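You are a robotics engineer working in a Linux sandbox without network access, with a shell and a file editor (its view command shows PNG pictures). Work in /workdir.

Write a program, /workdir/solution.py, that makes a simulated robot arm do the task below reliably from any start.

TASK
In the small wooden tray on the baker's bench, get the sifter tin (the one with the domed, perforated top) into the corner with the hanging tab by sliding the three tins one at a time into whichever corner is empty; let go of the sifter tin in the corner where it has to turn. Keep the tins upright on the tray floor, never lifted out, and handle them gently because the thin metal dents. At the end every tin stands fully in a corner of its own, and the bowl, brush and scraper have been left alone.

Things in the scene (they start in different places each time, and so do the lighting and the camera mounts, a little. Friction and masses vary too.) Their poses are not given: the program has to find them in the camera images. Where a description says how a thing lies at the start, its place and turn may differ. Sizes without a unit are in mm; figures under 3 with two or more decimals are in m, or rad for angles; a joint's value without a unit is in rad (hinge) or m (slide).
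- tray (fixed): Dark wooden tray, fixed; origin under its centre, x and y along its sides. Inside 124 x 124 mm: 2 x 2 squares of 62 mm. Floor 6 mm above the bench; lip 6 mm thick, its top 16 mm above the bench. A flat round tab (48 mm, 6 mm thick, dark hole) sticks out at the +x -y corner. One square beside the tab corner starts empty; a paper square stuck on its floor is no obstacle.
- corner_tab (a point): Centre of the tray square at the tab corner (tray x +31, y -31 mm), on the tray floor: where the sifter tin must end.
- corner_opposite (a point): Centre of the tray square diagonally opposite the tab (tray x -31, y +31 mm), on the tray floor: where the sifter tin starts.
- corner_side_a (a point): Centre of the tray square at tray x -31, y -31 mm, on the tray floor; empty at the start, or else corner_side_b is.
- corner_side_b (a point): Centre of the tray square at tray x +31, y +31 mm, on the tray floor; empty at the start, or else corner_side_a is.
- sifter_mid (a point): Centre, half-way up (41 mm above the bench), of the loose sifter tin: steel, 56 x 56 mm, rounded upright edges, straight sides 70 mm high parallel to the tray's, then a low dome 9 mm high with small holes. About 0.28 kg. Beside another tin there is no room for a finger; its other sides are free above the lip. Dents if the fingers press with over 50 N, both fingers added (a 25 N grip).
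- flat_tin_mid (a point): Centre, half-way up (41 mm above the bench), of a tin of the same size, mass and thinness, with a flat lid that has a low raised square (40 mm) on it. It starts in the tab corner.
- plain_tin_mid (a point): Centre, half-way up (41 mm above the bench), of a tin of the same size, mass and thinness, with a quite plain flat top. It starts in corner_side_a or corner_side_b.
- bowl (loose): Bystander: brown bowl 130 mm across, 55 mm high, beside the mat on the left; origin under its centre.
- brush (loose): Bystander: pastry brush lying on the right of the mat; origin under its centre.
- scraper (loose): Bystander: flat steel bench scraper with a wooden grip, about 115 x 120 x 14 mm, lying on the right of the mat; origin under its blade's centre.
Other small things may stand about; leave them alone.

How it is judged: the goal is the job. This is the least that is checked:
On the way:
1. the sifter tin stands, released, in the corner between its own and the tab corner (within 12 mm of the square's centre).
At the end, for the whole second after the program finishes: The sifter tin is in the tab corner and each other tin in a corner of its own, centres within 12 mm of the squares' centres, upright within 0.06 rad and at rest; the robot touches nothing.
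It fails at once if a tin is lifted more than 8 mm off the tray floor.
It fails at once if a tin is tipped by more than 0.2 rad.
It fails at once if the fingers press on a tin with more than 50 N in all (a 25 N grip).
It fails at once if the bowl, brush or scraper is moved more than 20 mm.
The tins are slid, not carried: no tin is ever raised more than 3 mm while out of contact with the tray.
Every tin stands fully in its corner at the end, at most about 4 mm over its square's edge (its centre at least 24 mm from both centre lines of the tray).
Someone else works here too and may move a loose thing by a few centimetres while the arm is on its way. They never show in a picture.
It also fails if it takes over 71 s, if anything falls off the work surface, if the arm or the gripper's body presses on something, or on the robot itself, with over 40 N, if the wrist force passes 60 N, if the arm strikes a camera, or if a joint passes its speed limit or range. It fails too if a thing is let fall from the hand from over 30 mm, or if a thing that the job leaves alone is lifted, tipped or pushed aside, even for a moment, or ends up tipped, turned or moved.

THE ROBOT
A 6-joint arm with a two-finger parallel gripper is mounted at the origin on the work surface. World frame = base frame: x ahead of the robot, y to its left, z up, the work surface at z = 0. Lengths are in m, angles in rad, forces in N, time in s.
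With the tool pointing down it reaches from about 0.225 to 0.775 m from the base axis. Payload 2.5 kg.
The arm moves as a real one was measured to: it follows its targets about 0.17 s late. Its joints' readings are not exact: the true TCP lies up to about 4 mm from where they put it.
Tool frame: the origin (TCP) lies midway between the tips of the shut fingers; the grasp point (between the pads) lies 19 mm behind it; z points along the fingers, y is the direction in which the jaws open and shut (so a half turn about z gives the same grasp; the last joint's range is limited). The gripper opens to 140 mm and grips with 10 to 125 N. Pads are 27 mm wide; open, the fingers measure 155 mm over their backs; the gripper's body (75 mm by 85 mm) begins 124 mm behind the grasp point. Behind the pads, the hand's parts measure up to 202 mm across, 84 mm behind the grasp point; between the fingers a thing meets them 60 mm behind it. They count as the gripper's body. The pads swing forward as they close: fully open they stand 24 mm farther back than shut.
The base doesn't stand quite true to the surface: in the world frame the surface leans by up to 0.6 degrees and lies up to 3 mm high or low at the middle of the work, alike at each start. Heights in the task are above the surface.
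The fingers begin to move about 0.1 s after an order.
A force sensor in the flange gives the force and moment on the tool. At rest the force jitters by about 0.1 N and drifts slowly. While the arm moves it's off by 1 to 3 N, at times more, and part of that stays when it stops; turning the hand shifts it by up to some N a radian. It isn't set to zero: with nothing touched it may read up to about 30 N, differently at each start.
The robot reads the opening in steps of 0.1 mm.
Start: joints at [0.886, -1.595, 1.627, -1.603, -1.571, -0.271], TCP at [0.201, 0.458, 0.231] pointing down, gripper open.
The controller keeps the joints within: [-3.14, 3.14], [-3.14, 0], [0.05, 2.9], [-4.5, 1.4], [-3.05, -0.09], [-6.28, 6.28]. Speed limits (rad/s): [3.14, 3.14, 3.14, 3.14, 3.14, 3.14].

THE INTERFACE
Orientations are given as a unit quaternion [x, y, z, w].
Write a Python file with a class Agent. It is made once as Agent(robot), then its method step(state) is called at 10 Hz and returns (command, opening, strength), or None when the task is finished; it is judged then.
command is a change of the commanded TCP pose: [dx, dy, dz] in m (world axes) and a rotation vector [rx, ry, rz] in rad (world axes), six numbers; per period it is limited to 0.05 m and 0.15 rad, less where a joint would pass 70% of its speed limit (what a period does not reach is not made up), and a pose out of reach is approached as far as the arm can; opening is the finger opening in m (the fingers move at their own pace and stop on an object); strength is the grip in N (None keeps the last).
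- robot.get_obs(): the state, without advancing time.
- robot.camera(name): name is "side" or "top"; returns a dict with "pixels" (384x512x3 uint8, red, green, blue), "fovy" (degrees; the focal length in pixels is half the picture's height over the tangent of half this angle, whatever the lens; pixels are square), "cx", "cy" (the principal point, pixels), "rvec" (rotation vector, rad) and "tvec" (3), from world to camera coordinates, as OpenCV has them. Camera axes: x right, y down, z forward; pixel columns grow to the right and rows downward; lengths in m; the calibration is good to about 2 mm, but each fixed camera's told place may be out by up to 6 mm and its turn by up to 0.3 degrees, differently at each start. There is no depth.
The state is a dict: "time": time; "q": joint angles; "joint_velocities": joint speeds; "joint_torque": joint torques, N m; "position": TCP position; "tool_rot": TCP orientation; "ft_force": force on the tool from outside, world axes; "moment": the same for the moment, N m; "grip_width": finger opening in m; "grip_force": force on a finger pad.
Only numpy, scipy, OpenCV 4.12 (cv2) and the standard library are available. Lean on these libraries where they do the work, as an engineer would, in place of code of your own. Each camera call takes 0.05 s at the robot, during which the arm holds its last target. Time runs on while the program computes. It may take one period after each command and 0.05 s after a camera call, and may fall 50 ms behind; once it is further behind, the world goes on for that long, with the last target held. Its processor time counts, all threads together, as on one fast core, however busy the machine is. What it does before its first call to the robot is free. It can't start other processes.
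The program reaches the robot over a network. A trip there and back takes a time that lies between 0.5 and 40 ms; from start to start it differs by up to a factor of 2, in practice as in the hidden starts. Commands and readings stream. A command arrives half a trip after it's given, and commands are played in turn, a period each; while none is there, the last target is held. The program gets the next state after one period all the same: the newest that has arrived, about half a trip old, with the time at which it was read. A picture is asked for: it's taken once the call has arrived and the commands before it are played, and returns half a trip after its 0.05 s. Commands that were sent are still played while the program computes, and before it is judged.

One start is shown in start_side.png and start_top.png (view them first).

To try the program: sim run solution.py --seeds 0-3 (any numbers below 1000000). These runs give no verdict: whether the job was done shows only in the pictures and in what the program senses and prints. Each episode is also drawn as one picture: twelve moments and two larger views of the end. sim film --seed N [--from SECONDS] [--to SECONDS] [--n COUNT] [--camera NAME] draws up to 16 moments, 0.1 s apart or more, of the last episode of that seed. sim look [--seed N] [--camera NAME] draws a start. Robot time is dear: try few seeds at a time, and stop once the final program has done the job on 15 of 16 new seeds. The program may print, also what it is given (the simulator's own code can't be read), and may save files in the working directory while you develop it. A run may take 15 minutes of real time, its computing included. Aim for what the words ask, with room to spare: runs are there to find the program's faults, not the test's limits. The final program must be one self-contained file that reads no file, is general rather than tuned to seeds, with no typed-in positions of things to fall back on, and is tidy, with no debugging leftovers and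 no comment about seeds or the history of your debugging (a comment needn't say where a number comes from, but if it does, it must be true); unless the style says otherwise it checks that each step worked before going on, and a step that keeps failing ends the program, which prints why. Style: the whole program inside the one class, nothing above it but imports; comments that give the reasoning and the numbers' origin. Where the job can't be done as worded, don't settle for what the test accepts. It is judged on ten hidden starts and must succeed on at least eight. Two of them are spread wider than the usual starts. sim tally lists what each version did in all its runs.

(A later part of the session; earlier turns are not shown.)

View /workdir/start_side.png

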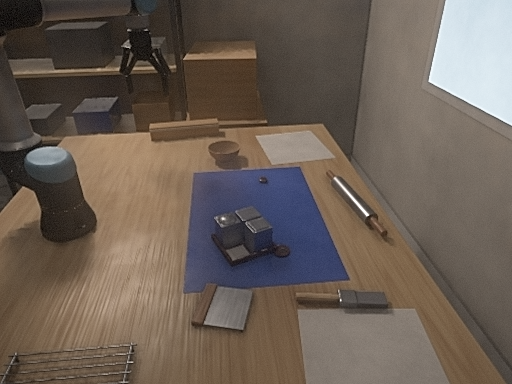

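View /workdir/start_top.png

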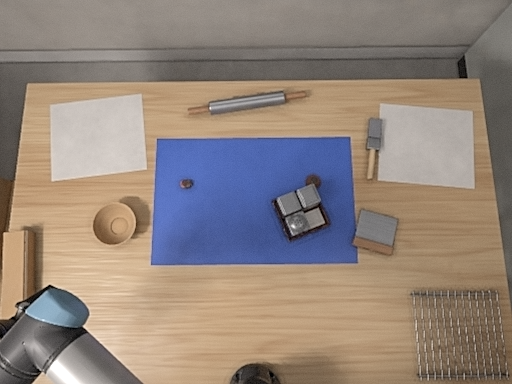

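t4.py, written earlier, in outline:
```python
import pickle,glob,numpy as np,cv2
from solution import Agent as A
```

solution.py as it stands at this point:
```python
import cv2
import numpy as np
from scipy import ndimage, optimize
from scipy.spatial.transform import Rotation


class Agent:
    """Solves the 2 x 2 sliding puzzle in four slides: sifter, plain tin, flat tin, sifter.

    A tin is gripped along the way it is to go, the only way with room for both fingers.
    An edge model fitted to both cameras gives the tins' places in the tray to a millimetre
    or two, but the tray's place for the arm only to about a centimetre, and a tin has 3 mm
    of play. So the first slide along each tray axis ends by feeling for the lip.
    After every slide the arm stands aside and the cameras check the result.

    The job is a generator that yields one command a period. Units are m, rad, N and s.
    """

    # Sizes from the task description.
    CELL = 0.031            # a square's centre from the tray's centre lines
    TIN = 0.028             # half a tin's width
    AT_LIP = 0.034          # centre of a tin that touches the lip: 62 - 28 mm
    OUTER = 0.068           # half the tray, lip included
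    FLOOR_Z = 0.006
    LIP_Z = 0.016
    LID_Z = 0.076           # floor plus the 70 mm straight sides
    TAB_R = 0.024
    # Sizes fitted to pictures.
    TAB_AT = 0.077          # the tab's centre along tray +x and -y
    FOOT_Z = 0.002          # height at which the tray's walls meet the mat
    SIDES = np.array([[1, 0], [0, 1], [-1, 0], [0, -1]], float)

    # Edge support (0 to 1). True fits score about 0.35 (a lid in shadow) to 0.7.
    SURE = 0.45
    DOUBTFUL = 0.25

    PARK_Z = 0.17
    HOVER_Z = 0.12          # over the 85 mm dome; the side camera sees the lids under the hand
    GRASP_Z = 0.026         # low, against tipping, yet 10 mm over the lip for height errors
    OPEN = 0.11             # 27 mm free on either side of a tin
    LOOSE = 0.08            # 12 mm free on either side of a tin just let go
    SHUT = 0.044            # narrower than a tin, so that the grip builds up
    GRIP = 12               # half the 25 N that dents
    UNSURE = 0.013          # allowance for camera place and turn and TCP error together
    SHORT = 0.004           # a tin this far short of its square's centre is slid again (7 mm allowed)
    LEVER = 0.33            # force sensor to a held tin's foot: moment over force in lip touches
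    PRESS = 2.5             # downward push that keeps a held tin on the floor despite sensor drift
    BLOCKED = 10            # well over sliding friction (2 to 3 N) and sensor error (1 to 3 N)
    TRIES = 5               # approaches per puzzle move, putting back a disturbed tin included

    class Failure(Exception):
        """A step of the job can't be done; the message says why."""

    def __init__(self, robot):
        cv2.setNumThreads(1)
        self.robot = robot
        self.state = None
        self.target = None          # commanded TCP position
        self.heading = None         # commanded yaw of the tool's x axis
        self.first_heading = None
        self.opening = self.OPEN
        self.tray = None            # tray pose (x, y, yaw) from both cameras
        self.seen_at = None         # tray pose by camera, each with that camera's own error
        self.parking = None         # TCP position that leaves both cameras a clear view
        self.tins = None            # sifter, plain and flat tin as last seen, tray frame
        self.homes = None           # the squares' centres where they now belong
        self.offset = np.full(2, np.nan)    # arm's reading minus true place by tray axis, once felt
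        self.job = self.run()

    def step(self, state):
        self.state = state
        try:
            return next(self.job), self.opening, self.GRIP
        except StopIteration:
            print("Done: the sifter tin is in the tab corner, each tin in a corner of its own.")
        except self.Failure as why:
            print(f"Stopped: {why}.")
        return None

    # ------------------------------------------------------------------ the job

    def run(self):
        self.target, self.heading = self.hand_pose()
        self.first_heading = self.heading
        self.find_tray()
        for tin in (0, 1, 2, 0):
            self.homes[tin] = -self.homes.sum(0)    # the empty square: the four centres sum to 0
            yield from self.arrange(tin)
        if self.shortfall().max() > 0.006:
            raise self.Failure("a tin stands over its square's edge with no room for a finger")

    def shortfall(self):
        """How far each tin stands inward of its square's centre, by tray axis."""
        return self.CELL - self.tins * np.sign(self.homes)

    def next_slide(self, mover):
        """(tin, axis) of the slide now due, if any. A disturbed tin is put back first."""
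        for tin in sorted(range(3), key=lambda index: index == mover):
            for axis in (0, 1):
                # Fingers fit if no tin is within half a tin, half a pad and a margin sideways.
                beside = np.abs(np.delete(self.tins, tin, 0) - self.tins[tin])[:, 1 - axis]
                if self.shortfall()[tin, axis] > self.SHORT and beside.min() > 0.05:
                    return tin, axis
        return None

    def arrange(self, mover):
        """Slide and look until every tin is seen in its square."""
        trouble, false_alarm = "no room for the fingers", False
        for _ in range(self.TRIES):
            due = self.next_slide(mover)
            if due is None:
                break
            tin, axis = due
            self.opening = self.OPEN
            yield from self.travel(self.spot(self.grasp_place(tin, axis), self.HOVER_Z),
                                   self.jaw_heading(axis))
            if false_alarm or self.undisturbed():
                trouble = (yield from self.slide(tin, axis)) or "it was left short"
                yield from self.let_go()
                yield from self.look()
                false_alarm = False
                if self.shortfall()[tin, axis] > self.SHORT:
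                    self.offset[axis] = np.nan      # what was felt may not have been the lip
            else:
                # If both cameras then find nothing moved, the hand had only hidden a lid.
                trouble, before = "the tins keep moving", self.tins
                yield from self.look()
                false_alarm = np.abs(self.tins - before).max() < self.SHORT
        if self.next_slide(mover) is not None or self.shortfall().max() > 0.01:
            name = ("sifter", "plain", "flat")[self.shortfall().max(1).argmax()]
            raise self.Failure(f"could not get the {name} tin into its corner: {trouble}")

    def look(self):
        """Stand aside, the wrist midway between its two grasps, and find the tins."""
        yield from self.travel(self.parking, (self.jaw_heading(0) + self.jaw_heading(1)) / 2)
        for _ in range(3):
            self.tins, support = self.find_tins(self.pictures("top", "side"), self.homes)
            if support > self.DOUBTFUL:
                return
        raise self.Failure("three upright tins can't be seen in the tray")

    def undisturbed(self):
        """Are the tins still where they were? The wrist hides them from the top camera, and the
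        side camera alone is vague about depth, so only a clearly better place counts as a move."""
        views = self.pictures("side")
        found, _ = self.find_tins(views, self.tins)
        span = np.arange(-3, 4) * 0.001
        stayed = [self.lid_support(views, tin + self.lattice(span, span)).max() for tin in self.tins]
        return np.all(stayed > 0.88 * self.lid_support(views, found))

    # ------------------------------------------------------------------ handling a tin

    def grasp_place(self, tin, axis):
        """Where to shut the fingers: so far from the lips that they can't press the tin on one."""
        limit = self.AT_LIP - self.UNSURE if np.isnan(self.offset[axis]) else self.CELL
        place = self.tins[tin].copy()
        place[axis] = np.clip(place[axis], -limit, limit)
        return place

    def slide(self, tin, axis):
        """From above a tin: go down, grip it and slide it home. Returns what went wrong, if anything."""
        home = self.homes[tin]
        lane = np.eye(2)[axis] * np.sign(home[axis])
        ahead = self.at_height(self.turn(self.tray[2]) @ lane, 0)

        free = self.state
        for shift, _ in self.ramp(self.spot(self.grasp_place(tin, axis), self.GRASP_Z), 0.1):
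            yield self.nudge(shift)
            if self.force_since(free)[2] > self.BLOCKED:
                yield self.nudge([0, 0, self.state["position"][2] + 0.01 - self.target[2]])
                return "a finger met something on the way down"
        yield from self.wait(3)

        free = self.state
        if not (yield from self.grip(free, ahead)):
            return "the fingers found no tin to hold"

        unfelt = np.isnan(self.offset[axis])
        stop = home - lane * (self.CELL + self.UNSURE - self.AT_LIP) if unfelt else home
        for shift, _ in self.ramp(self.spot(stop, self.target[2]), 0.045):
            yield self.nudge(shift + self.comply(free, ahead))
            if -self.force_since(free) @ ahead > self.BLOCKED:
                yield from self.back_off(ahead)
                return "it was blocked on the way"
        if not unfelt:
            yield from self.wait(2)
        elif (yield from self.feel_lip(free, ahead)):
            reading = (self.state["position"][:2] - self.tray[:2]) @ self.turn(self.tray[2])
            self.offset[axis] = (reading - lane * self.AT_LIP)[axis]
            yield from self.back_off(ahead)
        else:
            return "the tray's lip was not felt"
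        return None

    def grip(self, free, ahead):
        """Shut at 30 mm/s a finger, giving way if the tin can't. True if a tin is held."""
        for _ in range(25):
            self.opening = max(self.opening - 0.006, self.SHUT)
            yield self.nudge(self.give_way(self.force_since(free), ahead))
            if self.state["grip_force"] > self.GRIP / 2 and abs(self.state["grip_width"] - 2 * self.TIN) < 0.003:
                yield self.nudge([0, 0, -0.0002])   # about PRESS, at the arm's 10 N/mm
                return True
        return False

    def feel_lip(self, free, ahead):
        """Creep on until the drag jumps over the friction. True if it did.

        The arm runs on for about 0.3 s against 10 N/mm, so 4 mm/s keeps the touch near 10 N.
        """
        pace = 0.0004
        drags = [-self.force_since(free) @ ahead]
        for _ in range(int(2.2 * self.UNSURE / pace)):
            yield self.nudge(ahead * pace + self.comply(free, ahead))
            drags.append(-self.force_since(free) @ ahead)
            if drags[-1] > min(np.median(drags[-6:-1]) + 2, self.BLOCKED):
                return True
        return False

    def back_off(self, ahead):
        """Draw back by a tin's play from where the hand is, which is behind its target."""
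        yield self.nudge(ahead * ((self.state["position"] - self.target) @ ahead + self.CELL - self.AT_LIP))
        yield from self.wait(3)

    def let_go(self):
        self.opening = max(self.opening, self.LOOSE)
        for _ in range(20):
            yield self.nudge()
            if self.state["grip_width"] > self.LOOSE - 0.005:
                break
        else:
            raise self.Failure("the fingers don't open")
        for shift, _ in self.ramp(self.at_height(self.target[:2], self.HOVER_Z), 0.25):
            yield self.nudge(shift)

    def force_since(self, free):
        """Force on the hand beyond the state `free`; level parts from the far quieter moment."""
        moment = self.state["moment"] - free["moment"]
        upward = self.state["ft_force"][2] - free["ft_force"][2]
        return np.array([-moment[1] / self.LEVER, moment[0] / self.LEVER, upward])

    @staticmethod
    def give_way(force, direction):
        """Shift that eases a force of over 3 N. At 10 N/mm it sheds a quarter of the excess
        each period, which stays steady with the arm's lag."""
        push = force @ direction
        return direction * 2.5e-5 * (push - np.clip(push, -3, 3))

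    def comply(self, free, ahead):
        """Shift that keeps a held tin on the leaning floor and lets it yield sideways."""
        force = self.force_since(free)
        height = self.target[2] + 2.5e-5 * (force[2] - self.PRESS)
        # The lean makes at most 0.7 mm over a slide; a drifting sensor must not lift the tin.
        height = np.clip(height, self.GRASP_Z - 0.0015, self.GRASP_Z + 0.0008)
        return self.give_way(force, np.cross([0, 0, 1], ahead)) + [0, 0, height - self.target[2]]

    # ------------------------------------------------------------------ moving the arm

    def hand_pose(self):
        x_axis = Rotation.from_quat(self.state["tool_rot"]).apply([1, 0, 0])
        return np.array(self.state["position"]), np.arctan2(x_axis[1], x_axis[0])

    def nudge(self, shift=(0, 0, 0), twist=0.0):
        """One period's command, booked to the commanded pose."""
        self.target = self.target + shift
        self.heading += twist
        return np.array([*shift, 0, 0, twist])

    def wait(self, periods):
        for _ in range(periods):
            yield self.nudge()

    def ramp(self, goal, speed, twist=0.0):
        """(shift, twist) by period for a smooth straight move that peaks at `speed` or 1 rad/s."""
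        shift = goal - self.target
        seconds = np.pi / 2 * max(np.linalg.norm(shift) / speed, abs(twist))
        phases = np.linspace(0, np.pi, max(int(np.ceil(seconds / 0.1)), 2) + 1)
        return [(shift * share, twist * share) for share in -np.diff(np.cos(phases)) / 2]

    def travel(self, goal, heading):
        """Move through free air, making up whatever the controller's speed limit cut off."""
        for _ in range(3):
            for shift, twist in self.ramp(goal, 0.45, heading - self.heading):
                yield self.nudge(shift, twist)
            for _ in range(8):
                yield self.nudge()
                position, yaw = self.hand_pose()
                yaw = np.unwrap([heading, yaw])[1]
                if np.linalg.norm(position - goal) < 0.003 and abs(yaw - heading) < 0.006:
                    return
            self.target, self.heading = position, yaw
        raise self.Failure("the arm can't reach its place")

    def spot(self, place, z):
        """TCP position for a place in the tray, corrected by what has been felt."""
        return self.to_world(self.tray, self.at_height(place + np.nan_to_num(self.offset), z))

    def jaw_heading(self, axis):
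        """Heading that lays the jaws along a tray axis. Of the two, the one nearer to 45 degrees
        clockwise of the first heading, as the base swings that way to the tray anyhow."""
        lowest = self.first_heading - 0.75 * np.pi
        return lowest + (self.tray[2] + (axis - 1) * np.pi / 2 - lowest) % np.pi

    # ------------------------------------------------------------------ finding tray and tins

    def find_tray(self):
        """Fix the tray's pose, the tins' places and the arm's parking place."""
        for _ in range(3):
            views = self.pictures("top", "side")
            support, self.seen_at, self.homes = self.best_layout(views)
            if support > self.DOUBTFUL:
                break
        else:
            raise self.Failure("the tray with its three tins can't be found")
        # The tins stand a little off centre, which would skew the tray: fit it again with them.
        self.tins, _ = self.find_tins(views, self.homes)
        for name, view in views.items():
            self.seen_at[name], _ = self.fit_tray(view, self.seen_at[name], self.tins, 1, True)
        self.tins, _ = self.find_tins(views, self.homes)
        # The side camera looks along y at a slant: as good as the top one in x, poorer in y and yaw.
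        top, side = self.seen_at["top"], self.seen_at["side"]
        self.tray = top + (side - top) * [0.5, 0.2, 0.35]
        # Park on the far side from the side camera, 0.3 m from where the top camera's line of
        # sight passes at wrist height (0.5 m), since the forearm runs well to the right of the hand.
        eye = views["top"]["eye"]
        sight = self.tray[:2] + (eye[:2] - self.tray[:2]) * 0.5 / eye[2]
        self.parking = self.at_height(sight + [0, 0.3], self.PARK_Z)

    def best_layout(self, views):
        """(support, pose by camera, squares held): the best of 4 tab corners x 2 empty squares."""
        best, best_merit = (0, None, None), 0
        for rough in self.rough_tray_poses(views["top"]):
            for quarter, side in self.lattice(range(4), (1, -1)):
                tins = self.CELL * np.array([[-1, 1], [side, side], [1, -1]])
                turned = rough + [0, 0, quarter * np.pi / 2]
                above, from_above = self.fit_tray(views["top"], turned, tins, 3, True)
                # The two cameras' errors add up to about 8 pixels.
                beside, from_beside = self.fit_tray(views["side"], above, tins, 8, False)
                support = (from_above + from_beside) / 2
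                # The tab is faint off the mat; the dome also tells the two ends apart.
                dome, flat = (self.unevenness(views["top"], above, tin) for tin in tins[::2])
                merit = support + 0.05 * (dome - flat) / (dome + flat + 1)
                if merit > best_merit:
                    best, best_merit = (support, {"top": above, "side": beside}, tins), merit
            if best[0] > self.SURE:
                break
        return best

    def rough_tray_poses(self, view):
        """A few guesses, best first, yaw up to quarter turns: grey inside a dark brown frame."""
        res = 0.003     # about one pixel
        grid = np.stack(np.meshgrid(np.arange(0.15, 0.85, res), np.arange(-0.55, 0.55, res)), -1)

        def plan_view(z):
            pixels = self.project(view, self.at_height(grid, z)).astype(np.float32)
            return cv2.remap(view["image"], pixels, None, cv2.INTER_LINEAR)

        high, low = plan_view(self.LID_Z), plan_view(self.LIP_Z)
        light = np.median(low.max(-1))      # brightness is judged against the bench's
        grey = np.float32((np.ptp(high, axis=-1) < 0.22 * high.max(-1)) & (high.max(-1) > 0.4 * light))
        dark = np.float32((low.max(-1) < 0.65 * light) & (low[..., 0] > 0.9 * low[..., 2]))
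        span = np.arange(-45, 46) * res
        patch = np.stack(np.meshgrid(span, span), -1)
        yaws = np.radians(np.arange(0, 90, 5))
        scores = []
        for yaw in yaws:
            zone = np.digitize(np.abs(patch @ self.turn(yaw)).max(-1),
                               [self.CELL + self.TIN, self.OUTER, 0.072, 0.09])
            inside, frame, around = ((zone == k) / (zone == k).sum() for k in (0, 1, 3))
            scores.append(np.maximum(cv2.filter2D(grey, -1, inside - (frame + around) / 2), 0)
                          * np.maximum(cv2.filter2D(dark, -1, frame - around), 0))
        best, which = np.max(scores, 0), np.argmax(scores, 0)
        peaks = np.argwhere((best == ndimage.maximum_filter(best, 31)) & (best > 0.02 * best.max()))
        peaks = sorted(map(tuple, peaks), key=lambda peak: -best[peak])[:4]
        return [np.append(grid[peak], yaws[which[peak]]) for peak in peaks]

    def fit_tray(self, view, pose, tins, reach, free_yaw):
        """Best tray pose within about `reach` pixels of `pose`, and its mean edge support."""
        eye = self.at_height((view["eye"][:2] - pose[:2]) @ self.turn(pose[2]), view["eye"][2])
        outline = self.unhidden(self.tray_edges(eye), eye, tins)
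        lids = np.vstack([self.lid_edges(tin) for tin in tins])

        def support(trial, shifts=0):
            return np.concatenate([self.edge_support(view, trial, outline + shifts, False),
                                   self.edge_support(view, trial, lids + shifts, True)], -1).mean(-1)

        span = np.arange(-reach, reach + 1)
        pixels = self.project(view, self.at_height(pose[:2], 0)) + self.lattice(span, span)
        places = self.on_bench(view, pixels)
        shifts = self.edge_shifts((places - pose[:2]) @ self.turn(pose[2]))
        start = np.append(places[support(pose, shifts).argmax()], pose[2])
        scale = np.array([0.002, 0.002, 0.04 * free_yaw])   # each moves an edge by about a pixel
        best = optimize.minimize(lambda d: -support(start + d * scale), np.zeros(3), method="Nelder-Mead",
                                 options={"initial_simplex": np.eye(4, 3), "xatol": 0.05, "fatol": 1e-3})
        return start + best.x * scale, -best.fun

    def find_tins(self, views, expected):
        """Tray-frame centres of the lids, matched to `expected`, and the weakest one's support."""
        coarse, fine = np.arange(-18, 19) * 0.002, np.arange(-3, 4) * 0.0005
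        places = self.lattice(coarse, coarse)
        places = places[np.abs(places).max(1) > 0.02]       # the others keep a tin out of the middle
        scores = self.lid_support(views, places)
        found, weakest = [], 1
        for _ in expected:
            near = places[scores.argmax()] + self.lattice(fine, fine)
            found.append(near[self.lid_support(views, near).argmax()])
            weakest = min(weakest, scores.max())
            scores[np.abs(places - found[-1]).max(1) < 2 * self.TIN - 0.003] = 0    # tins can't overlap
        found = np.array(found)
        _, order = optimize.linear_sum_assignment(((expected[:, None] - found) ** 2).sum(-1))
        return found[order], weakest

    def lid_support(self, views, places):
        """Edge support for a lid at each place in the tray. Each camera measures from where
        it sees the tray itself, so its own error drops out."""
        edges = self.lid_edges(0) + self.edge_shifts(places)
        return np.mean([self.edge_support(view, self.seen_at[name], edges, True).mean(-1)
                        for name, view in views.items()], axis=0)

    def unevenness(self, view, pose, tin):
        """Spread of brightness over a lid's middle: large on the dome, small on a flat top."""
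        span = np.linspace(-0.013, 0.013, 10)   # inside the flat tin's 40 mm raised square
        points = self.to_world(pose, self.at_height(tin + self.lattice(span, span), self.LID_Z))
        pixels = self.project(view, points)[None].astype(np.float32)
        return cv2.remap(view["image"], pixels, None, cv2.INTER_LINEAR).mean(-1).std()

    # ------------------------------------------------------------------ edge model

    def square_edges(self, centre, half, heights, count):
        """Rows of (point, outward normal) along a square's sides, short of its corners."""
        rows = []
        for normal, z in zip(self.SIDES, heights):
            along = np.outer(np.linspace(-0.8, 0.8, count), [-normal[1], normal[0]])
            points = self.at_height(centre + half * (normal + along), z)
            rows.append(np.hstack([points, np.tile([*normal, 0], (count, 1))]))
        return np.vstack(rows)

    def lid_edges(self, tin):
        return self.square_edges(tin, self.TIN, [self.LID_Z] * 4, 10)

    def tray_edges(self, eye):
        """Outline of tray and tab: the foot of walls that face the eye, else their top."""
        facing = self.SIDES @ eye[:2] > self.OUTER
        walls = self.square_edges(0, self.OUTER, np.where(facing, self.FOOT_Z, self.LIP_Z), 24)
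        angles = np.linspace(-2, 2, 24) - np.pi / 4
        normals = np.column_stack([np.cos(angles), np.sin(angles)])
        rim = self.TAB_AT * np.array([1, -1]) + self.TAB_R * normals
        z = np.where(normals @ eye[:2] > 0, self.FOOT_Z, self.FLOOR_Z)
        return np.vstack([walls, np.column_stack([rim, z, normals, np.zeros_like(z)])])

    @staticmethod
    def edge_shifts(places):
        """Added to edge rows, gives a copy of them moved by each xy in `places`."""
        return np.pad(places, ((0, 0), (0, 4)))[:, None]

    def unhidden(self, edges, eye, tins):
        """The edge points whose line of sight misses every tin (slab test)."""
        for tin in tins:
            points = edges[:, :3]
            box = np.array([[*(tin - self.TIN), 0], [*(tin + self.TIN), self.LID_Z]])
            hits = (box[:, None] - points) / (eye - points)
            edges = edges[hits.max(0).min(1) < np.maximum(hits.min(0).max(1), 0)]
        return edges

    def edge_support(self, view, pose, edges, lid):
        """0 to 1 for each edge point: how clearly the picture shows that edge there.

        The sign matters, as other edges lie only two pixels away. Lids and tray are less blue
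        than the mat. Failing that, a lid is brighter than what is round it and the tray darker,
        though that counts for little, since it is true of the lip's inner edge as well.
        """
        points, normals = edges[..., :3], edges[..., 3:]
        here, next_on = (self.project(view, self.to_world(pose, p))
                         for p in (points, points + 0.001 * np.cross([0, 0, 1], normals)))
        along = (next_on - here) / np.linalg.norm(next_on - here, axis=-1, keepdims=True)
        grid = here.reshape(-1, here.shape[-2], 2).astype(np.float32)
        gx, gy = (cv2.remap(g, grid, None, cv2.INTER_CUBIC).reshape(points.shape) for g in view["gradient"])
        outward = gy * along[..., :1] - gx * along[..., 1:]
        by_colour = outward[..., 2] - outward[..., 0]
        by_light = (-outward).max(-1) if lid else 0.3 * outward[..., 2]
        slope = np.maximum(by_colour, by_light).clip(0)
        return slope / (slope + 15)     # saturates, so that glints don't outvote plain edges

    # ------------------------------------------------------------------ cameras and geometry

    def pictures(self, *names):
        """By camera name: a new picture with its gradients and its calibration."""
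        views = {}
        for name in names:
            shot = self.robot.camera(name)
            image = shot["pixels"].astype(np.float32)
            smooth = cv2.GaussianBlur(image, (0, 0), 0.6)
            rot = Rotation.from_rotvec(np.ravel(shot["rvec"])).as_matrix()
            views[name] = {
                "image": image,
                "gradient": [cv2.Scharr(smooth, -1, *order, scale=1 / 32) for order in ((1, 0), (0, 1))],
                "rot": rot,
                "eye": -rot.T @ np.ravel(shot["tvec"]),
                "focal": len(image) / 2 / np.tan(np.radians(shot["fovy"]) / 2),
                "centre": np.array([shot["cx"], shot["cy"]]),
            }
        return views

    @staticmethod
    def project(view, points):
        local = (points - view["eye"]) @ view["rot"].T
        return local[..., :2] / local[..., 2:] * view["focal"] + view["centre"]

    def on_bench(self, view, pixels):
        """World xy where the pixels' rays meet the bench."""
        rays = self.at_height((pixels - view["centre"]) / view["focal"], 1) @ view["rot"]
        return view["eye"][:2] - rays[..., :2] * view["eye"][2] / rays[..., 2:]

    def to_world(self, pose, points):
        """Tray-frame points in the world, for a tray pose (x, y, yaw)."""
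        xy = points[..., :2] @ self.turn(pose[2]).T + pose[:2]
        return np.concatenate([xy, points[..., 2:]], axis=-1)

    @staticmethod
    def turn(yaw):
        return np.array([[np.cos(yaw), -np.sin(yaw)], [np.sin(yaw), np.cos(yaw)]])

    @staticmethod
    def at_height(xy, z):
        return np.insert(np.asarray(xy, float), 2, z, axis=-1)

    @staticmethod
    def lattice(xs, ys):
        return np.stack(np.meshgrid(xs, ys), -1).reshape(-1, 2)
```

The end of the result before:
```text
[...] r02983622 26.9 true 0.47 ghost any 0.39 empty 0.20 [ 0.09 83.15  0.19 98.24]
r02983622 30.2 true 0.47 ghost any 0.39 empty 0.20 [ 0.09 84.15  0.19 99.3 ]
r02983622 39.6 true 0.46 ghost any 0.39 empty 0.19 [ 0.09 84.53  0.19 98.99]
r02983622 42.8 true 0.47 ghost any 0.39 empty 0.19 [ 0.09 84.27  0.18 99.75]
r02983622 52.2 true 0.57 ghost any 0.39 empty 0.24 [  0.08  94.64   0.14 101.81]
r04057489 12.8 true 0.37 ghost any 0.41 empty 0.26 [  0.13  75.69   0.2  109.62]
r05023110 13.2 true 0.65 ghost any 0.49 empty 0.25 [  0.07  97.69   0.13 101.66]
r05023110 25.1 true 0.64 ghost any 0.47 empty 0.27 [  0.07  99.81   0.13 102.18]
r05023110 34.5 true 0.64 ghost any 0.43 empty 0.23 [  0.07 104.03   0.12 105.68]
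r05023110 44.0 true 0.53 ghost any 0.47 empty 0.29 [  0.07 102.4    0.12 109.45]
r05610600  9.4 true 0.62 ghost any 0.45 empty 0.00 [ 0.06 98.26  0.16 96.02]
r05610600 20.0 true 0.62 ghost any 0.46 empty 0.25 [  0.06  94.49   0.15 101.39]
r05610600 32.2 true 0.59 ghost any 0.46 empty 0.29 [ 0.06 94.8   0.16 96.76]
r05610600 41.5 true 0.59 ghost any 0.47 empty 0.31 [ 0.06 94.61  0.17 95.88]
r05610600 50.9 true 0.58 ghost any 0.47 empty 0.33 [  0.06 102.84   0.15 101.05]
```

```bash
cd /workdir; python3 - <<'E'
s=open('solution.py').read()
def rep(a,b):
    global s
    assert s.count(a)==1,a
    s=s.replace(a,b)
i=s.index("    def lid_support");j=s.index("    # ------------------------------------------------------------------ edge model")
s=s[:i]+'''    def lid_support(self, views, places):
        """Support for a lid at each place in the tray: its edges, times the share of it that is grey.

        The paper square passes for a lid from above, but isn't at lid height for both cameras.
        Each camera measures from where it sees the tray itself, so its own error drops out.
        """
        edges = self.lid_edges(0) + self.edge_shifts(places)
        outline, fill = [], []
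        for name, view in views.items():
            outline.append(self.edge_support(view, self.seen_at[name], edges, True).mean(-1))
            colours = self.lid_colours(view, self.seen_at[name], places, 0.021)
            saturation = np.ptp(colours, axis=-1) / (colours.max(-1) + 1)
            fill.append(np.interp(saturation, [0.18, 0.33], [1, 0]).mean(-1))   # steel is about 0.1
        return np.mean(outline, 0) * np.prod(fill, 0)

    def lid_colours(self, view, pose, places, half):
        """For each place in the tray, the colours seen over a square about it at lid height."""
        span = np.linspace(-half, half, 8)
        points = self.to_world(pose, self.at_height(places[:, None] + self.lattice(span, span), self.LID_Z))
        return cv2.remap(view["image"], self.project(view, points).astype(np.float32), None, cv2.INTER_LINEAR)

'''+s[j:]
rep('''                # The tab is faint off the mat; the dome also tells the two ends apart.
                dome, flat = (self.unevenness(views["top"], above, tin) for tin in tins[::2])
''','''                # The tab may be faint off the mat; the dome's uneven shine also tells the ends apart.
                dome, _, flat = self.lid_colours(views["top"], above, tins, 0.013).mean(-1).std(-1)
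''')
rep('''        free = self.state
        for shift, _ in self.ramp(self.spot(self.grasp_place(tin, axis), self.GRASP_Z), 0.1):
            yield self.nudge(shift)
            if self.force_since(free)[2] > self.BLOCKED:
                yield self.nudge([0, 0, self.state["position"][2] + 0.01 - self.target[2]])
                return "a finger met something on the way down"
        yield from self.wait(3)

''','''        if not (yield from self.descend()):
            return "a finger met something on the way down"
''')
rep('''    def grip(self''','''    def descend(self):
        """Lower the open hand round a tin. True if nothing was in the way.

        The open tips, about 14 mm above the TCP, pass dome and lids at 10 mm/s, which is
        slow enough to stop on one well within the wrist's 60 N.
        """
        free = self.state
        for z in np.concatenate([np.geomspace(0.035, 0.001, 6) + 0.071,
                                 np.arange(0.071, 0.056, -0.001),
                                 np.linspace(0.053, self.GRASP_Z, 5)]):
            yield self.nudge([0, 0, z - self.target[2]])
            if self.force_since(free)[2] > 6:       # twice the sensor's error in motion
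                yield self.nudge([0, 0, self.state["position"][2] + 0.01 - self.target[2]])
                return False
        yield from self.wait(3)
        return True

    def grip(self''')
open('solution.py','w').write(s)
E
python3 t4.py | cut -c1-56 > a.txt; cp solution.py keep.py
sed -i 's/slope = np.maximum(by_colour, by_light)/slope = np.maximum(np.abs(by_colour) if lid else by_colour, by_light)/' solution.py; python3 t4.py | cut -c15-56 > b.txt; paste a.txt b.txt; cp solution.py abs.py; cp keep.py solution.py
cat > t5.py <<'E'
from t4 import *
neg=[];pos={12:[],20:[],30:[]};dev=[]
for f,t,a,V,T in cases():
    if len(V)==2 and np.abs(a.tins).min()>.02:dev.append(np.abs(a.tins)*1e3-31)
    V={'side':V['side']};sp=np.arange(-3,4)*.001
    def ratio(T):
        F,_=a.find_tins(V,T);return (np.array([a.lid_support(V,x+a.lattice(sp,sp)).max() for x in T])/a.lid_support(V,F)).min()
    neg.append(ratio(a.tins))
    if np.abs(T).min()<.02:continue
    e=-np.sign(T).sum(0)*.031
    for i in range(3):
        d=e-np.sign(T[i])*.031
        if np.linalg.norm(d)<.07:
            for k in pos:
                U=T.copy();U[i]+=d/.062*k/1e3;pos[k].append(ratio(U))
print('dev',np.std(dev),np.abs(dev).max(),'same',np.sort(neg)[:8])
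for k in pos:print(k,len(pos[k]),np.sort(pos[k])[::-1][:12])
E
python3 t5.py; cp abs.py solution.py; python3 t5.py; cp keep.py solution.py
```

```text
g00698236  0.0 true 0.63 ghost any 0.44 empty 0.18 [  0.	 true 0.63 ghost any 0.44 empty 0.20 [  0.
g00712735  0.0 true 0.63 ghost any 0.46 empty 0.02 [  0.	 true 0.63 ghost any 0.46 empty 0.03 [  0.
g01207694  0.0 true 0.64 ghost any 0.46 empty 0.02 [  0.	 true 0.65 ghost any 0.46 empty 0.03 [  0.
g01617061  0.0 true 0.63 ghost any 0.47 empty 0.22 [  0.	 true 0.63 ghost any 0.48 empty 0.25 [  0.
g02983622  0.0 true 0.55 ghost any 0.40 empty 0.02 [  0.	 true 0.56 ghost any 0.41 empty 0.03 [ 0.0
g03201924  0.0 true 0.65 ghost any 0.45 empty 0.02 [  0.	 true 0.65 ghost any 0.45 empty 0.03 [  0.
g03790880  0.0 true 0.51 ghost any 0.41 empty 0.18 [  0.	 true 0.51 ghost any 0.41 empty 0.20 [  0.
g03851301  0.0 true 0.61 ghost any 0.44 empty 0.24 [  0.	 true 0.62 ghost any 0.44 empty 0.32 [  0.
g04057489  0.0 true 0.45 ghost any 0.42 empty 0.28 [  0.	 true 0.49 ghost any 0.43 empty 0.36 [  0.
g04187539  0.0 true 0.38 ghost any 0.43 empty 0.23 [  0.	 true 0.42 ghost any 0.44 empty 0.24 [  0.
g05023110  0.0 true 0.63 ghost any 0.44 empty 0.16 [  0.	 true 0.63 ghost any 0.45 empty 0.17 [  0.
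g05610600  0.0 true 0.60 ghost any 0.43 empty 0.27 [  0.	 true 0.60 ghost any 0.44 empty 0.29 [  0.
r00712735 12.3 true 0.59 ghost any 0.45 empty 0.00 [  0.	 true 0.59 ghost any 0.45 empty 0.00 [  0.
r00712735 23.9 true 0.55 ghost any 0.45 empty 0.00 [  0.	 true 0.55 ghost any 0.46 empty 0.00 [  0.
r00712735 36.2 true 0.61 ghost any 0.45 empty 0.02 [  0.	 true 0.61 ghost any 0.45 empty 0.03 [  0.
r00712735 47.9 true 0.62 ghost any 0.43 empty 0.04 [  0.	 true 0.63 ghost any 0.43 empty 0.05 [  0.
r02983622 13.9 true 0.47 ghost any 0.39 empty 0.00 [ 0.0	 true 0.53 ghost any 0.40 empty 0.00 [ 0.0
r02983622 26.9 true 0.45 ghost any 0.37 empty 0.11 [ 0.0	 true 0.51 ghost any 0.38 empty 0.13 [ 0.0
r02983622 30.2 true 0.46 ghost any 0.37 empty 0.12 [ 0.0	 true 0.52 ghost any 0.38 empty 0.13 [ 0.0
r02983622 39.6 true 0.46 ghost any 0.37 empty 0.11 [ 0.0	 true 0.52 ghost any 0.38 empty 0.13 [ 0.0
r02983622 42.8 true 0.46 ghost any 0.37 empty 0.10 [ 0.0	 true 0.52 ghost any 0.38 empty 0.13 [ 0.0
r02983622 52.2 true 0.57 ghost any 0.39 empty 0.02 [  0.	 true 0.57 ghost any 0.39 empty 0.03 [  0.
r04057489 12.8 true 0.36 ghost any 0.41 empty 0.02 [  0.	 true 0.39 ghost any 0.42 empty 0.02 [  0.
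r05023110 13.2 true 0.65 ghost any 0.49 empty 0.00 [  0.	 true 0.65 ghost any 0.49 empty 0.00 [  0.
r05023110 25.1 true 0.64 ghost any 0.47 empty 0.00 [  0.	 true 0.64 ghost any 0.47 empty 0.00 [  0.
r05023110 34.5 true 0.64 ghost any 0.43 empty 0.04 [  0.	 true 0.64 ghost any 0.43 empty 0.05 [  0.
r05023110 44.0 true 0.53 ghost any 0.47 empty 0.18 [  0.	 true 0.53 ghost any 0.47 empty 0.19 [  0.
r05610600  9.4 true 0.61 ghost any 0.41 empty 0.00 [ 0.0	 true 0.61 ghost any 0.42 empty 0.00 [ 0.0
r05610600 20.0 true 0.62 ghost any 0.45 empty 0.00 [  0.	 true 0.62 ghost any 0.45 empty 0.00 [ 0.0
r05610600 32.2 true 0.59 ghost any 0.46 empty 0.00 [ 0.0	 true 0.59 ghost any 0.46 empty 0.00 [ 0.0
r05610600 41.5 true 0.59 ghost any 0.46 empty 0.03 [ 0.0	 true 0.59 ghost any 0.46 empty 0.03 [ 0.0
r05610600 50.9 true 0.58 ghost any 0.47 empty 0.27 [  0.	 true 0.58 ghost any 0.47 empty 0.30 [  0.
dev 0.9185409527015126 3.0 same [0.26 0.76 0.89 0.93 0.94 0.95 0.97 0.97]
12 96 [1.   0.97 0.95 0.92 0.9  0.88 0.87 0.87 0.86 0.86 0.85 0.85]
20 96 [0.98 0.97 0.95 0.91 0.83 0.83 0.81 0.79 0.74 0.74 0.73 0.73]
30 96 [0.99 0.97 0.95 0.9  0.82 0.77 0.72 0.7  0.67 0.66 0.64 0.62]
dev 0.9041094308070903 3.0 same [0.27 0.95 0.95 0.97 0.98 0.98 0.99 0.99]
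12 96 [1.   0.97 0.95 0.89 0.88 0.87 0.87 0.87 0.87 0.87 0.86 0.85]
20 96 [0.98 0.97 0.95 0.85 0.82 0.82 0.76 0.75 0.75 0.74 0.73 0.73]
30 96 [0.99 0.97 0.95 0.9  0.82 0.81 0.8  0.66 0.65 0.64 0.63 0.63]
```

```bash
cd /workdir; cp abs.py solution.py; python3 - <<'E'
s=open('solution.py').read()
def rep(a,b):
    global s
    assert s.count(a)==1,a
    s=s.replace(a,b)
rep('''places, 0.021)
            saturation = np.ptp(colours, axis=-1) / (colours.max(-1) + 1)
            fill.append(np.interp(saturation, [0.18, 0.33], [1, 0]).mean(-1))   # steel is about 0.1
''','''places, 0.023)
            light = colours.max(-1) + 1
            grey = np.interp(np.ptp(colours, axis=-1) / light, [0.15, 0.3], [1, 0])     # steel: about 0.1
            lit = light > 0.5 * np.median(light, axis=-1, keepdims=True)    # no dark tray showing
            fill.append((grey * lit).mean(-1))
''')
open('solution.py','w').write(s)
E
python3 t4.py | cut -c1-52 | awk '{print $0, $9/$4}' | sort -k10 -n | tail -6
sed -i 's/    neg.append(ratio(a.tins))/    neg.append(ratio(a.tins))\n    if neg[-1]<.9:print("alarm",f,t,neg[-1])/; s/pos\[k\].append(ratio(U))/pos[k].append(ratio(U));pos[k][-1]>.87 and print("miss",f,t,i,k)/' t5.py; python3 t5.py
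```

```text
r05023110 44.0 true 0.53 ghost any 0.45 empty 0.15 [ 0.283019
r05610600  9.4 true 0.59 ghost any 0.39 empty 0.00 [ 0
r05610600 20.0 true 0.60 ghost any 0.44 empty 0.00 [ 0
r05610600 32.2 true 0.59 ghost any 0.45 empty 0.00 [ 0
r05610600 41.5 true 0.59 ghost any 0.46 empty 0.02 [ 0.0338983
r05610600 50.9 true 0.55 ghost any 0.41 empty 0.22 [ 0.4
miss data/g04187539.pkl 0 0 12
miss data/g04187539.pkl 0 0 20
miss data/g04187539.pkl 0 2 12
miss data/r02983622.pkl 41.25 0 12
alarm data/r05610600.pkl 7.825 0.25266699294430867
miss data/r05610600.pkl 7.825 0 30
miss data/r05610600.pkl 41.5417 0 12
miss data/r05610600.pkl 41.5417 0 20
miss data/r05610600.pkl 41.5417 0 30
miss data/r05610600.pkl 41.5417 2 30
miss data/r05610600.pkl 43.15 0 12
miss data/r05610600.pkl 43.15 0 20
miss data/r05610600.pkl 43.15 0 30
dev 0.9613927022049475 3.0 same [0.25 0.93 0.93 0.95 0.95 0.99 0.99 0.99]
12 96 [1.   0.95 0.93 0.89 0.87 0.87 0.87 0.87 0.86 0.85 0.85 0.84]
20 96 [0.99 0.95 0.93 0.84 0.82 0.78 0.77 0.76 0.76 0.74 0.71 0.71]
30 96 [0.98 0.95 0.93 0.89 0.84 0.82 0.8  0.65 0.64 0.63 0.63 0.62]
```

```bash
cd /workdir; python3 - <<'E'
s=open('solution.py').read()
def rep(a,b):
    global s
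    assert s.count(a)==1,a
    s=s.replace(a,b)
i=s.index('        """Are the tins still');j=s.index("    # ------------------------------------------------------------------ handling")
s=s[:i]+'''        """Are the tins still where they were? The wrist hides them from the top camera."""
        tins, _ = self.find_tins(self.pictures("side"), self.tins)
        return np.abs(tins - self.tins).max() < 0.007   # about a pixel of depth in that slanting view

'''+s[j:]
rep('''        scores = self.lid_support(views, places)
''','''        scores = self.lid_support(views, places)
        # Only a clearly better place outvotes the one where a tin is expected.
        scores[np.abs(places[:, None] - expected).max(-1).min(-1) < 0.0035] *= 1.15
''')
rep("np.arange(-3, 4) * 0.0005","np.arange(-5, 6) * 0.0005")
rep('''                trouble = (yield from self.slide(tin, axis)) or "it was left short"
''','''                trouble = yield from self.slide(tin, axis)
                if trouble is None:
                    trouble = "it was left short"
                    self.tins[tin] = self.homes[tin]    # where the next look should find it
''')
rep("DOUBTFUL = 0.25","DOUBTFUL = 0.2")
rep("    # Edge support (0 to 1). True fits score about 0.35 (a lid in shadow) to 0.7.\n    SURE = 0.45\n    DOUBTFUL = 0.2\n",
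"""    # Support by the pictures, 0 to 1. The tray scores about 0.5 to 0.7, a lid 0.3 (in shadow) to 0.7.
    TRAY_SURE = 0.45
    TRAY_LEAST = 0.3
    LID_LEAST = 0.2
""")
rep("self.SURE","self.TRAY_SURE")
rep("self.DOUBTFUL:\n                break","self.TRAY_LEAST:\n                break")
rep("self.DOUBTFUL","self.LID_LEAST")
rep('''self.pictures("top", "side"), self.homes)''','''self.pictures("top", "side"), self.tins)''')
rep('''Lids and tray are less blue
        than the mat. Failing that, a lid is brighter than what is round it and the tray darker,
        though that counts for little, since it is true of the lip's inner edge as well.''','''A lid is brighter than what
        is round it, or differs in blueness. The tray is less blue than the mat; off the mat it is
        only darker, which counts for little, since that is true of the lip's inner edge as well.''')
rep('''        by_light = (-outward).max(-1) if lid else 0.3 * outward[..., 2]
        slope = np.maximum(np.abs(by_colour) if lid else by_colour, by_light).clip(0)
''','''        if lid:
            slope = np.maximum(np.abs(by_colour), (-outward).max(-1))
        else:
            slope = np.maximum(by_colour, 0.3 * outward[..., 2]).clip(0)
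''')
open('solution.py','w').write(s)
E
python3 t4.py | awk '{print $1,$2,$4,$9, $9/$4}' | sort -k5 -n | tail -4;python3 t4.py | awk '{print $4}' | sort -n | head -3
(cat solution.py dbg.py dist.py; echo "WHEN,OTHER,DIST=1,1,.025") > dev.py; sim run dev.py --seeds 5
(cat solution.py dbg.py dist.py; echo "WHEN,OTHER,DIST=1,1,.035"; echo "Agent.undisturbed=lambda s:True") > dev.py; sim run dev.py --seeds 1
```

```text
g05610600 0.0 0.58 0.21 0.362069
r05610600 50.9 0.55 0.22 0.4
g04057489 0.0 0.49 0.23 0.469388
g04187539 0.0 0.37 0.23 0.621622
0.37
0.37
0.49
seed 5: ran (69.99 s, 0.56 s of it while the program computed)
  peaks (forces smoothed over 0.04 s; joint_speed as a share of its limit): {'wrist_N': 8.37, 'joint_speed': 0.51}
  printed:
    layout 0.56 {'top': array([0.494, 0.134, 6.143]), 'side': array([0.493, 0.141, 6.143])}
    0.0 look [-31.5  31.5 -31.  -31.5  30.5 -31. ] 0.56 0.0 look [-32.   31.5 -31.  -31.5  30.5 -31. ] 0.56 DISPLACED 2 1
    hover d=21.0 0.53
    11.7 look [-32.   31.5 -31.  -31.5  31.5  -8. ] 0.53 hover d=2.5 0.51
       slide 2 1 None drag min/med 1.0 1.1 side 1.1 fz 2.0..3.6 [  nan 1.197]
    23.8 look [-32.   31.5 -31.  -31.5  31.  -32.5] 0.52 hover d=2.5 0.52
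       slide 0 0 None drag min/med 1.6 1.9 side 0.6 fz 1.1..6.7 [0.121 1.197]
    37.3 look [ 31.   30.  -31.  -31.   31.  -32.5] 0.49 hover d=3.5 0.54
       slide 1 1 None drag min/med 1.5 1.6 side 2.0 fz 1.1..4.0 [0.121 1.197]
    47.7 look [ 32.   30.  -30.5  31.   30.  -32.5] 0.50 hover d=3.0 0.53
       slide 2 0 None drag min/med 0.9 1.1 side 0.2 fz 1.4..4.9 [0.121 1.197]
    58.2 look [ 32.   28.  -30.   32.  -29.5 -31.5] 0.61 hover d=4.0 0.67
       slide 0 1 None drag min/med 1.1 1.1 side 1.3 fz 2.3..4.6 [0.121 1.197]
    68.5 look [ 31.5 -32.5 -30.5  32.5 -30.5 -31.5] 0.61 Done: the sifter tin is in the tab corner, each tin in a corner of its own.
    04057489 max pad 13.5
seed 5 drawn, picture: /workdir/pics/film_20_5.png
1 run
seed 1: stopped at 71.00 s: out of time (71.0 s, 0.55 s of it while the program computed)
  peaks (forces smoothed over 0.04 s; joint_speed as a share of its limit): {'wrist_N': 11.11, 'joint_speed': 0.54}
  printed:
    layout 0.58 {'top': array([0.537, 0.032, 0.38 ]), 'side': array([0.542, 0.013, 0.38 ])}
    0.0 look [-31.5  31.   31.5  32.   31.5 -32.5] 0.72 0.0 look [-31.5  30.5  31.5  32.   31.5 -32.5] 0.72 DISPLACED 2 0
       slide 0 1 a finger met something on the way down drag min/med 0.0 0.0 side 0.0 fz 0.0..0.0 [nan nan]
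    15.6 look [-31.5  30.5  31.   31.5  -2.5 -32. ] 0.72    slide 2 0 None drag min/med 1.2 1.5 side 0.9 fz 0.9..4.8 [1.272   nan]
    28.6 look [-31.5  30.   31.   32.   32.  -32. ] 0.77    slide 0 1 None drag min/med 0.8 0.9 side 1.1 fz 1.7..4.3 [ 1.272 -2.985]
    42.8 look [-30.5 -31.   31.   32.   32.  -32. ] 0.78    slide 1 0 None drag min/med 0.7 0.8 side 0.5 fz 1.8..4.4 [ 1.272 -2.985]
    53.2 look [-31. -32. -29.  31.  32. -31.] 0.76    slide 2 1 None drag min/med 0.6 0.7 side 0.8 fz 1.0..2.7 [ 1.272 -2.985]
    63.6 look [-29.5 -32.  -31.   31.   31.5  29.5] 0.71 
seed 1 drawn, picture: /workdir/pics/film_21_1.png
1 run
```

```bash
cd /workdir; sed -i 's/peaks at `speed` or 1 rad\/s/peaks at `speed` or 1.25 rad\/s/; s/speed, abs(twist))/speed, abs(twist) \/ 1.25)/; s/self.ramp(goal, 0.45,/self.ramp(goal, 0.5,/; s/self.target\[2\]), 0.045)/self.target[2]), 0.05)/' solution.py; cat solution.py dbg.py > dev.py; sim run dev.py --seeds 8; sim run dev.py --seeds 20-22
```

```text
seed 8: ran (45.32 s, 0.7 s of it while the program computed)
  peaks (forces smoothed over 0.04 s; joint_speed as a share of its limit): {'wrist_N': 7.98, 'joint_speed': 0.6}
  printed:
    layout 0.54 {'top': array([0.429, 0.235, 0.722]), 'side': array([0.427, 0.224, 0.722])}
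    0.0 look [-30.5  29.   31.   31.   29.5 -31.5] 0.43 0.0 look [-30.5  28.5  30.5  30.5  29.5 -32. ] 0.43 hover d=5.0 0.34
       slide 0 1 None drag min/med 1.4 1.6 side 1.2 fz 1.4..5.5 [  nan 6.384]
    11.9 look [-30.5 -33.   30.5  30.   30.  -32. ] 0.45 hover d=2.0 0.34
       slide 1 0 None drag min/med 0.9 1.0 side 0.6 fz 1.8..4.7 [2.607 6.384]
    24.2 look [-31.  -32.5 -31.   31.5  30.5 -31.5] 0.45 hover d=3.5 0.37
       slide 2 1 None drag min/med 0.7 0.7 side 1.3 fz 1.4..4.6 [2.607 6.384]
    34.1 look [-29.  -32.5 -30.5  31.5  31.5  28. ] 0.49 hover d=2.0 0.40
       slide 0 0 None drag min/med 0.9 1.5 side 1.1 fz -1.0..5.5 [2.607 6.384]
    43.9 look [ 30.  -32.  -31.   30.5  32.   29. ] 0.48 Done: the sifter tin is in the tab corner, each tin in a corner of its own.
    04187539 max pad 13.1
seed 8 drawn, picture: /workdir/pics/film_22_8.png
1 run
seed 20: ran (51.56 s, 0.54 s of it while the program computed)
  peaks (forces smoothed over 0.04 s; joint_speed as a share of its limit): {'wrist_N': 8.78, 'joint_speed': 0.59}
  printed:
    layout 0.59 {'top': array([ 0.589, -0.075, -0.046]), 'side': array([ 0.588, -0.079, -0.046])}
    0.0 look [-30.5  30.5 -31.  -32.   31.5 -31. ] 0.65 0.0 look [-30.5  30.  -31.  -32.5  31.5 -31.5] 0.66 hover d=1.0 0.59
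       slide 0 0 None drag min/med 1.6 1.8 side 0.2 fz 1.3..5.9 [0.071   nan]
    14.5 look [ 31.5  31.5 -31.  -31.5  32.  -32. ] 0.71 hover d=1.5 0.61
       slide 1 1 None drag min/med 0.7 1.0 side 1.3 fz 0.3..4.2 [0.071 8.541]
    29.8 look [ 32.5  31.5 -30.5  30.5  31.5 -32. ] 0.71 hover d=1.5 0.53
       slide 2 0 None drag min/med 1.1 1.2 side 0.4 fz 1.1..3.7 [0.071 8.541]
    40.0 look [ 32.   30.5 -30.5  31.  -30.  -32. ] 0.73 hover d=2.0 0.62
       slide 0 1 None drag min/med 1.2 1.3 side 1.2 fz 1.9..4.0 [0.071 8.541]
    50.2 look [ 31.  -31.  -30.5  31.  -31.  -31.5] 0.72 Done: the sifter tin is in the tab corner, each tin in a corner of its own.
    03155364 max pad 13.6
seed 21: ran (47.88 s, 0.56 s of it while the program computed)
  peaks (forces smoothed over 0.04 s; joint_speed as a share of its limit): {'wrist_N': 7.95, 'joint_speed': 0.59}
  printed:
    layout 0.58 {'top': array([ 0.629, -0.02 ,  5.392]), 'side': array([ 0.621, -0.035,  5.392])}
    0.0 look [-31.   31.5 -31.5 -32.   32.  -31.5] 0.71 0.0 look [-31.   31.5 -31.  -32.   32.5 -31.5] 0.71 hover d=0.5 0.67
       slide 0 0 None drag min/med 1.0 1.1 side 0.7 fz 1.7..3.7 [-2.305    nan]
    14.0 look [ 31.5  30.5 -31.  -32.   32.5 -32. ] 0.75 hover d=1.0 0.66
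       slide 1 1 None drag min/med 1.3 1.5 side 1.3 fz 0.7..4.8 [-2.305 -2.987]
    26.3 look [ 32.5  30.5 -30.5  30.   31.5 -32. ] 0.71 hover d=1.0 0.48
       slide 2 0 None drag min/med 0.5 0.6 side 0.7 fz 1.1..3.4 [-2.305 -2.987]
    36.4 look [ 32.   29.5 -30.5  31.5 -30.5 -30.5] 0.75 hover d=2.5 0.56
       slide 0 1 None drag min/med 0.7 0.8 side 0.6 fz 1.8..4.3 [-2.305 -2.987]
    46.5 look [ 31.5 -32.  -31.   31.5 -31.  -30.5] 0.68 Done: the sifter tin is in the tab corner, each tin in a corner of its own.
    07646203 max pad 13.8
seed 22: ran (48.25 s, 0.53 s of it while the program computed)
  peaks (forces smoothed over 0.04 s; joint_speed as a share of its limit): {'wrist_N': 7.83, 'joint_speed': 0.64}
  printed:
    layout 0.59 {'top': array([ 0.551, -0.043,  6.115]), 'side': array([ 0.551, -0.035,  6.115])}
    0.0 look [-31.   31.   32.   32.   30.5 -32. ] 0.77 0.0 look [-30.5  31.5  32.   32.   30.5 -32. ] 0.77 hover d=1.0 0.69
       slide 0 1 None drag min/med 0.9 1.1 side 1.7 fz 2.1..4.7 [  nan 3.397]
    13.6 look [-31. -32.  32.  32.  31. -32.] 0.78 hover d=1.5 0.66
       slide 1 0 None drag min/med 1.0 1.1 side 0.1 fz 1.7..3.9 [-0.084  3.397]
    26.6 look [-31.  -32.5 -30.5  31.5  31.  -31. ] 0.75 hover d=1.5 0.59
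       slide 2 1 None drag min/med 1.0 1.0 side 1.4 fz 0.7..3.2 [-0.084  3.397]
    36.7 look [-30.5 -32.5 -30.5  31.5  32.   30. ] 0.75 hover d=1.0 0.63
       slide 0 0 None drag min/med 1.4 1.9 side 0.3 fz 0.2..5.3 [-0.084  3.397]
    46.9 look [ 30.5 -31.5 -30.5  30.   32.   31.5] 0.73 Done: the sifter tin is in the tab corner, each tin in a corner of its own.
    03310401 max pad 13.6
seed 20 drawn, picture: /workdir/pics/film_25_20.png
seed 21 drawn, picture: /workdir/pics/film_25_21.png
seed 22 drawn, picture: /workdir/pics/film_25_22.png
3 run
```

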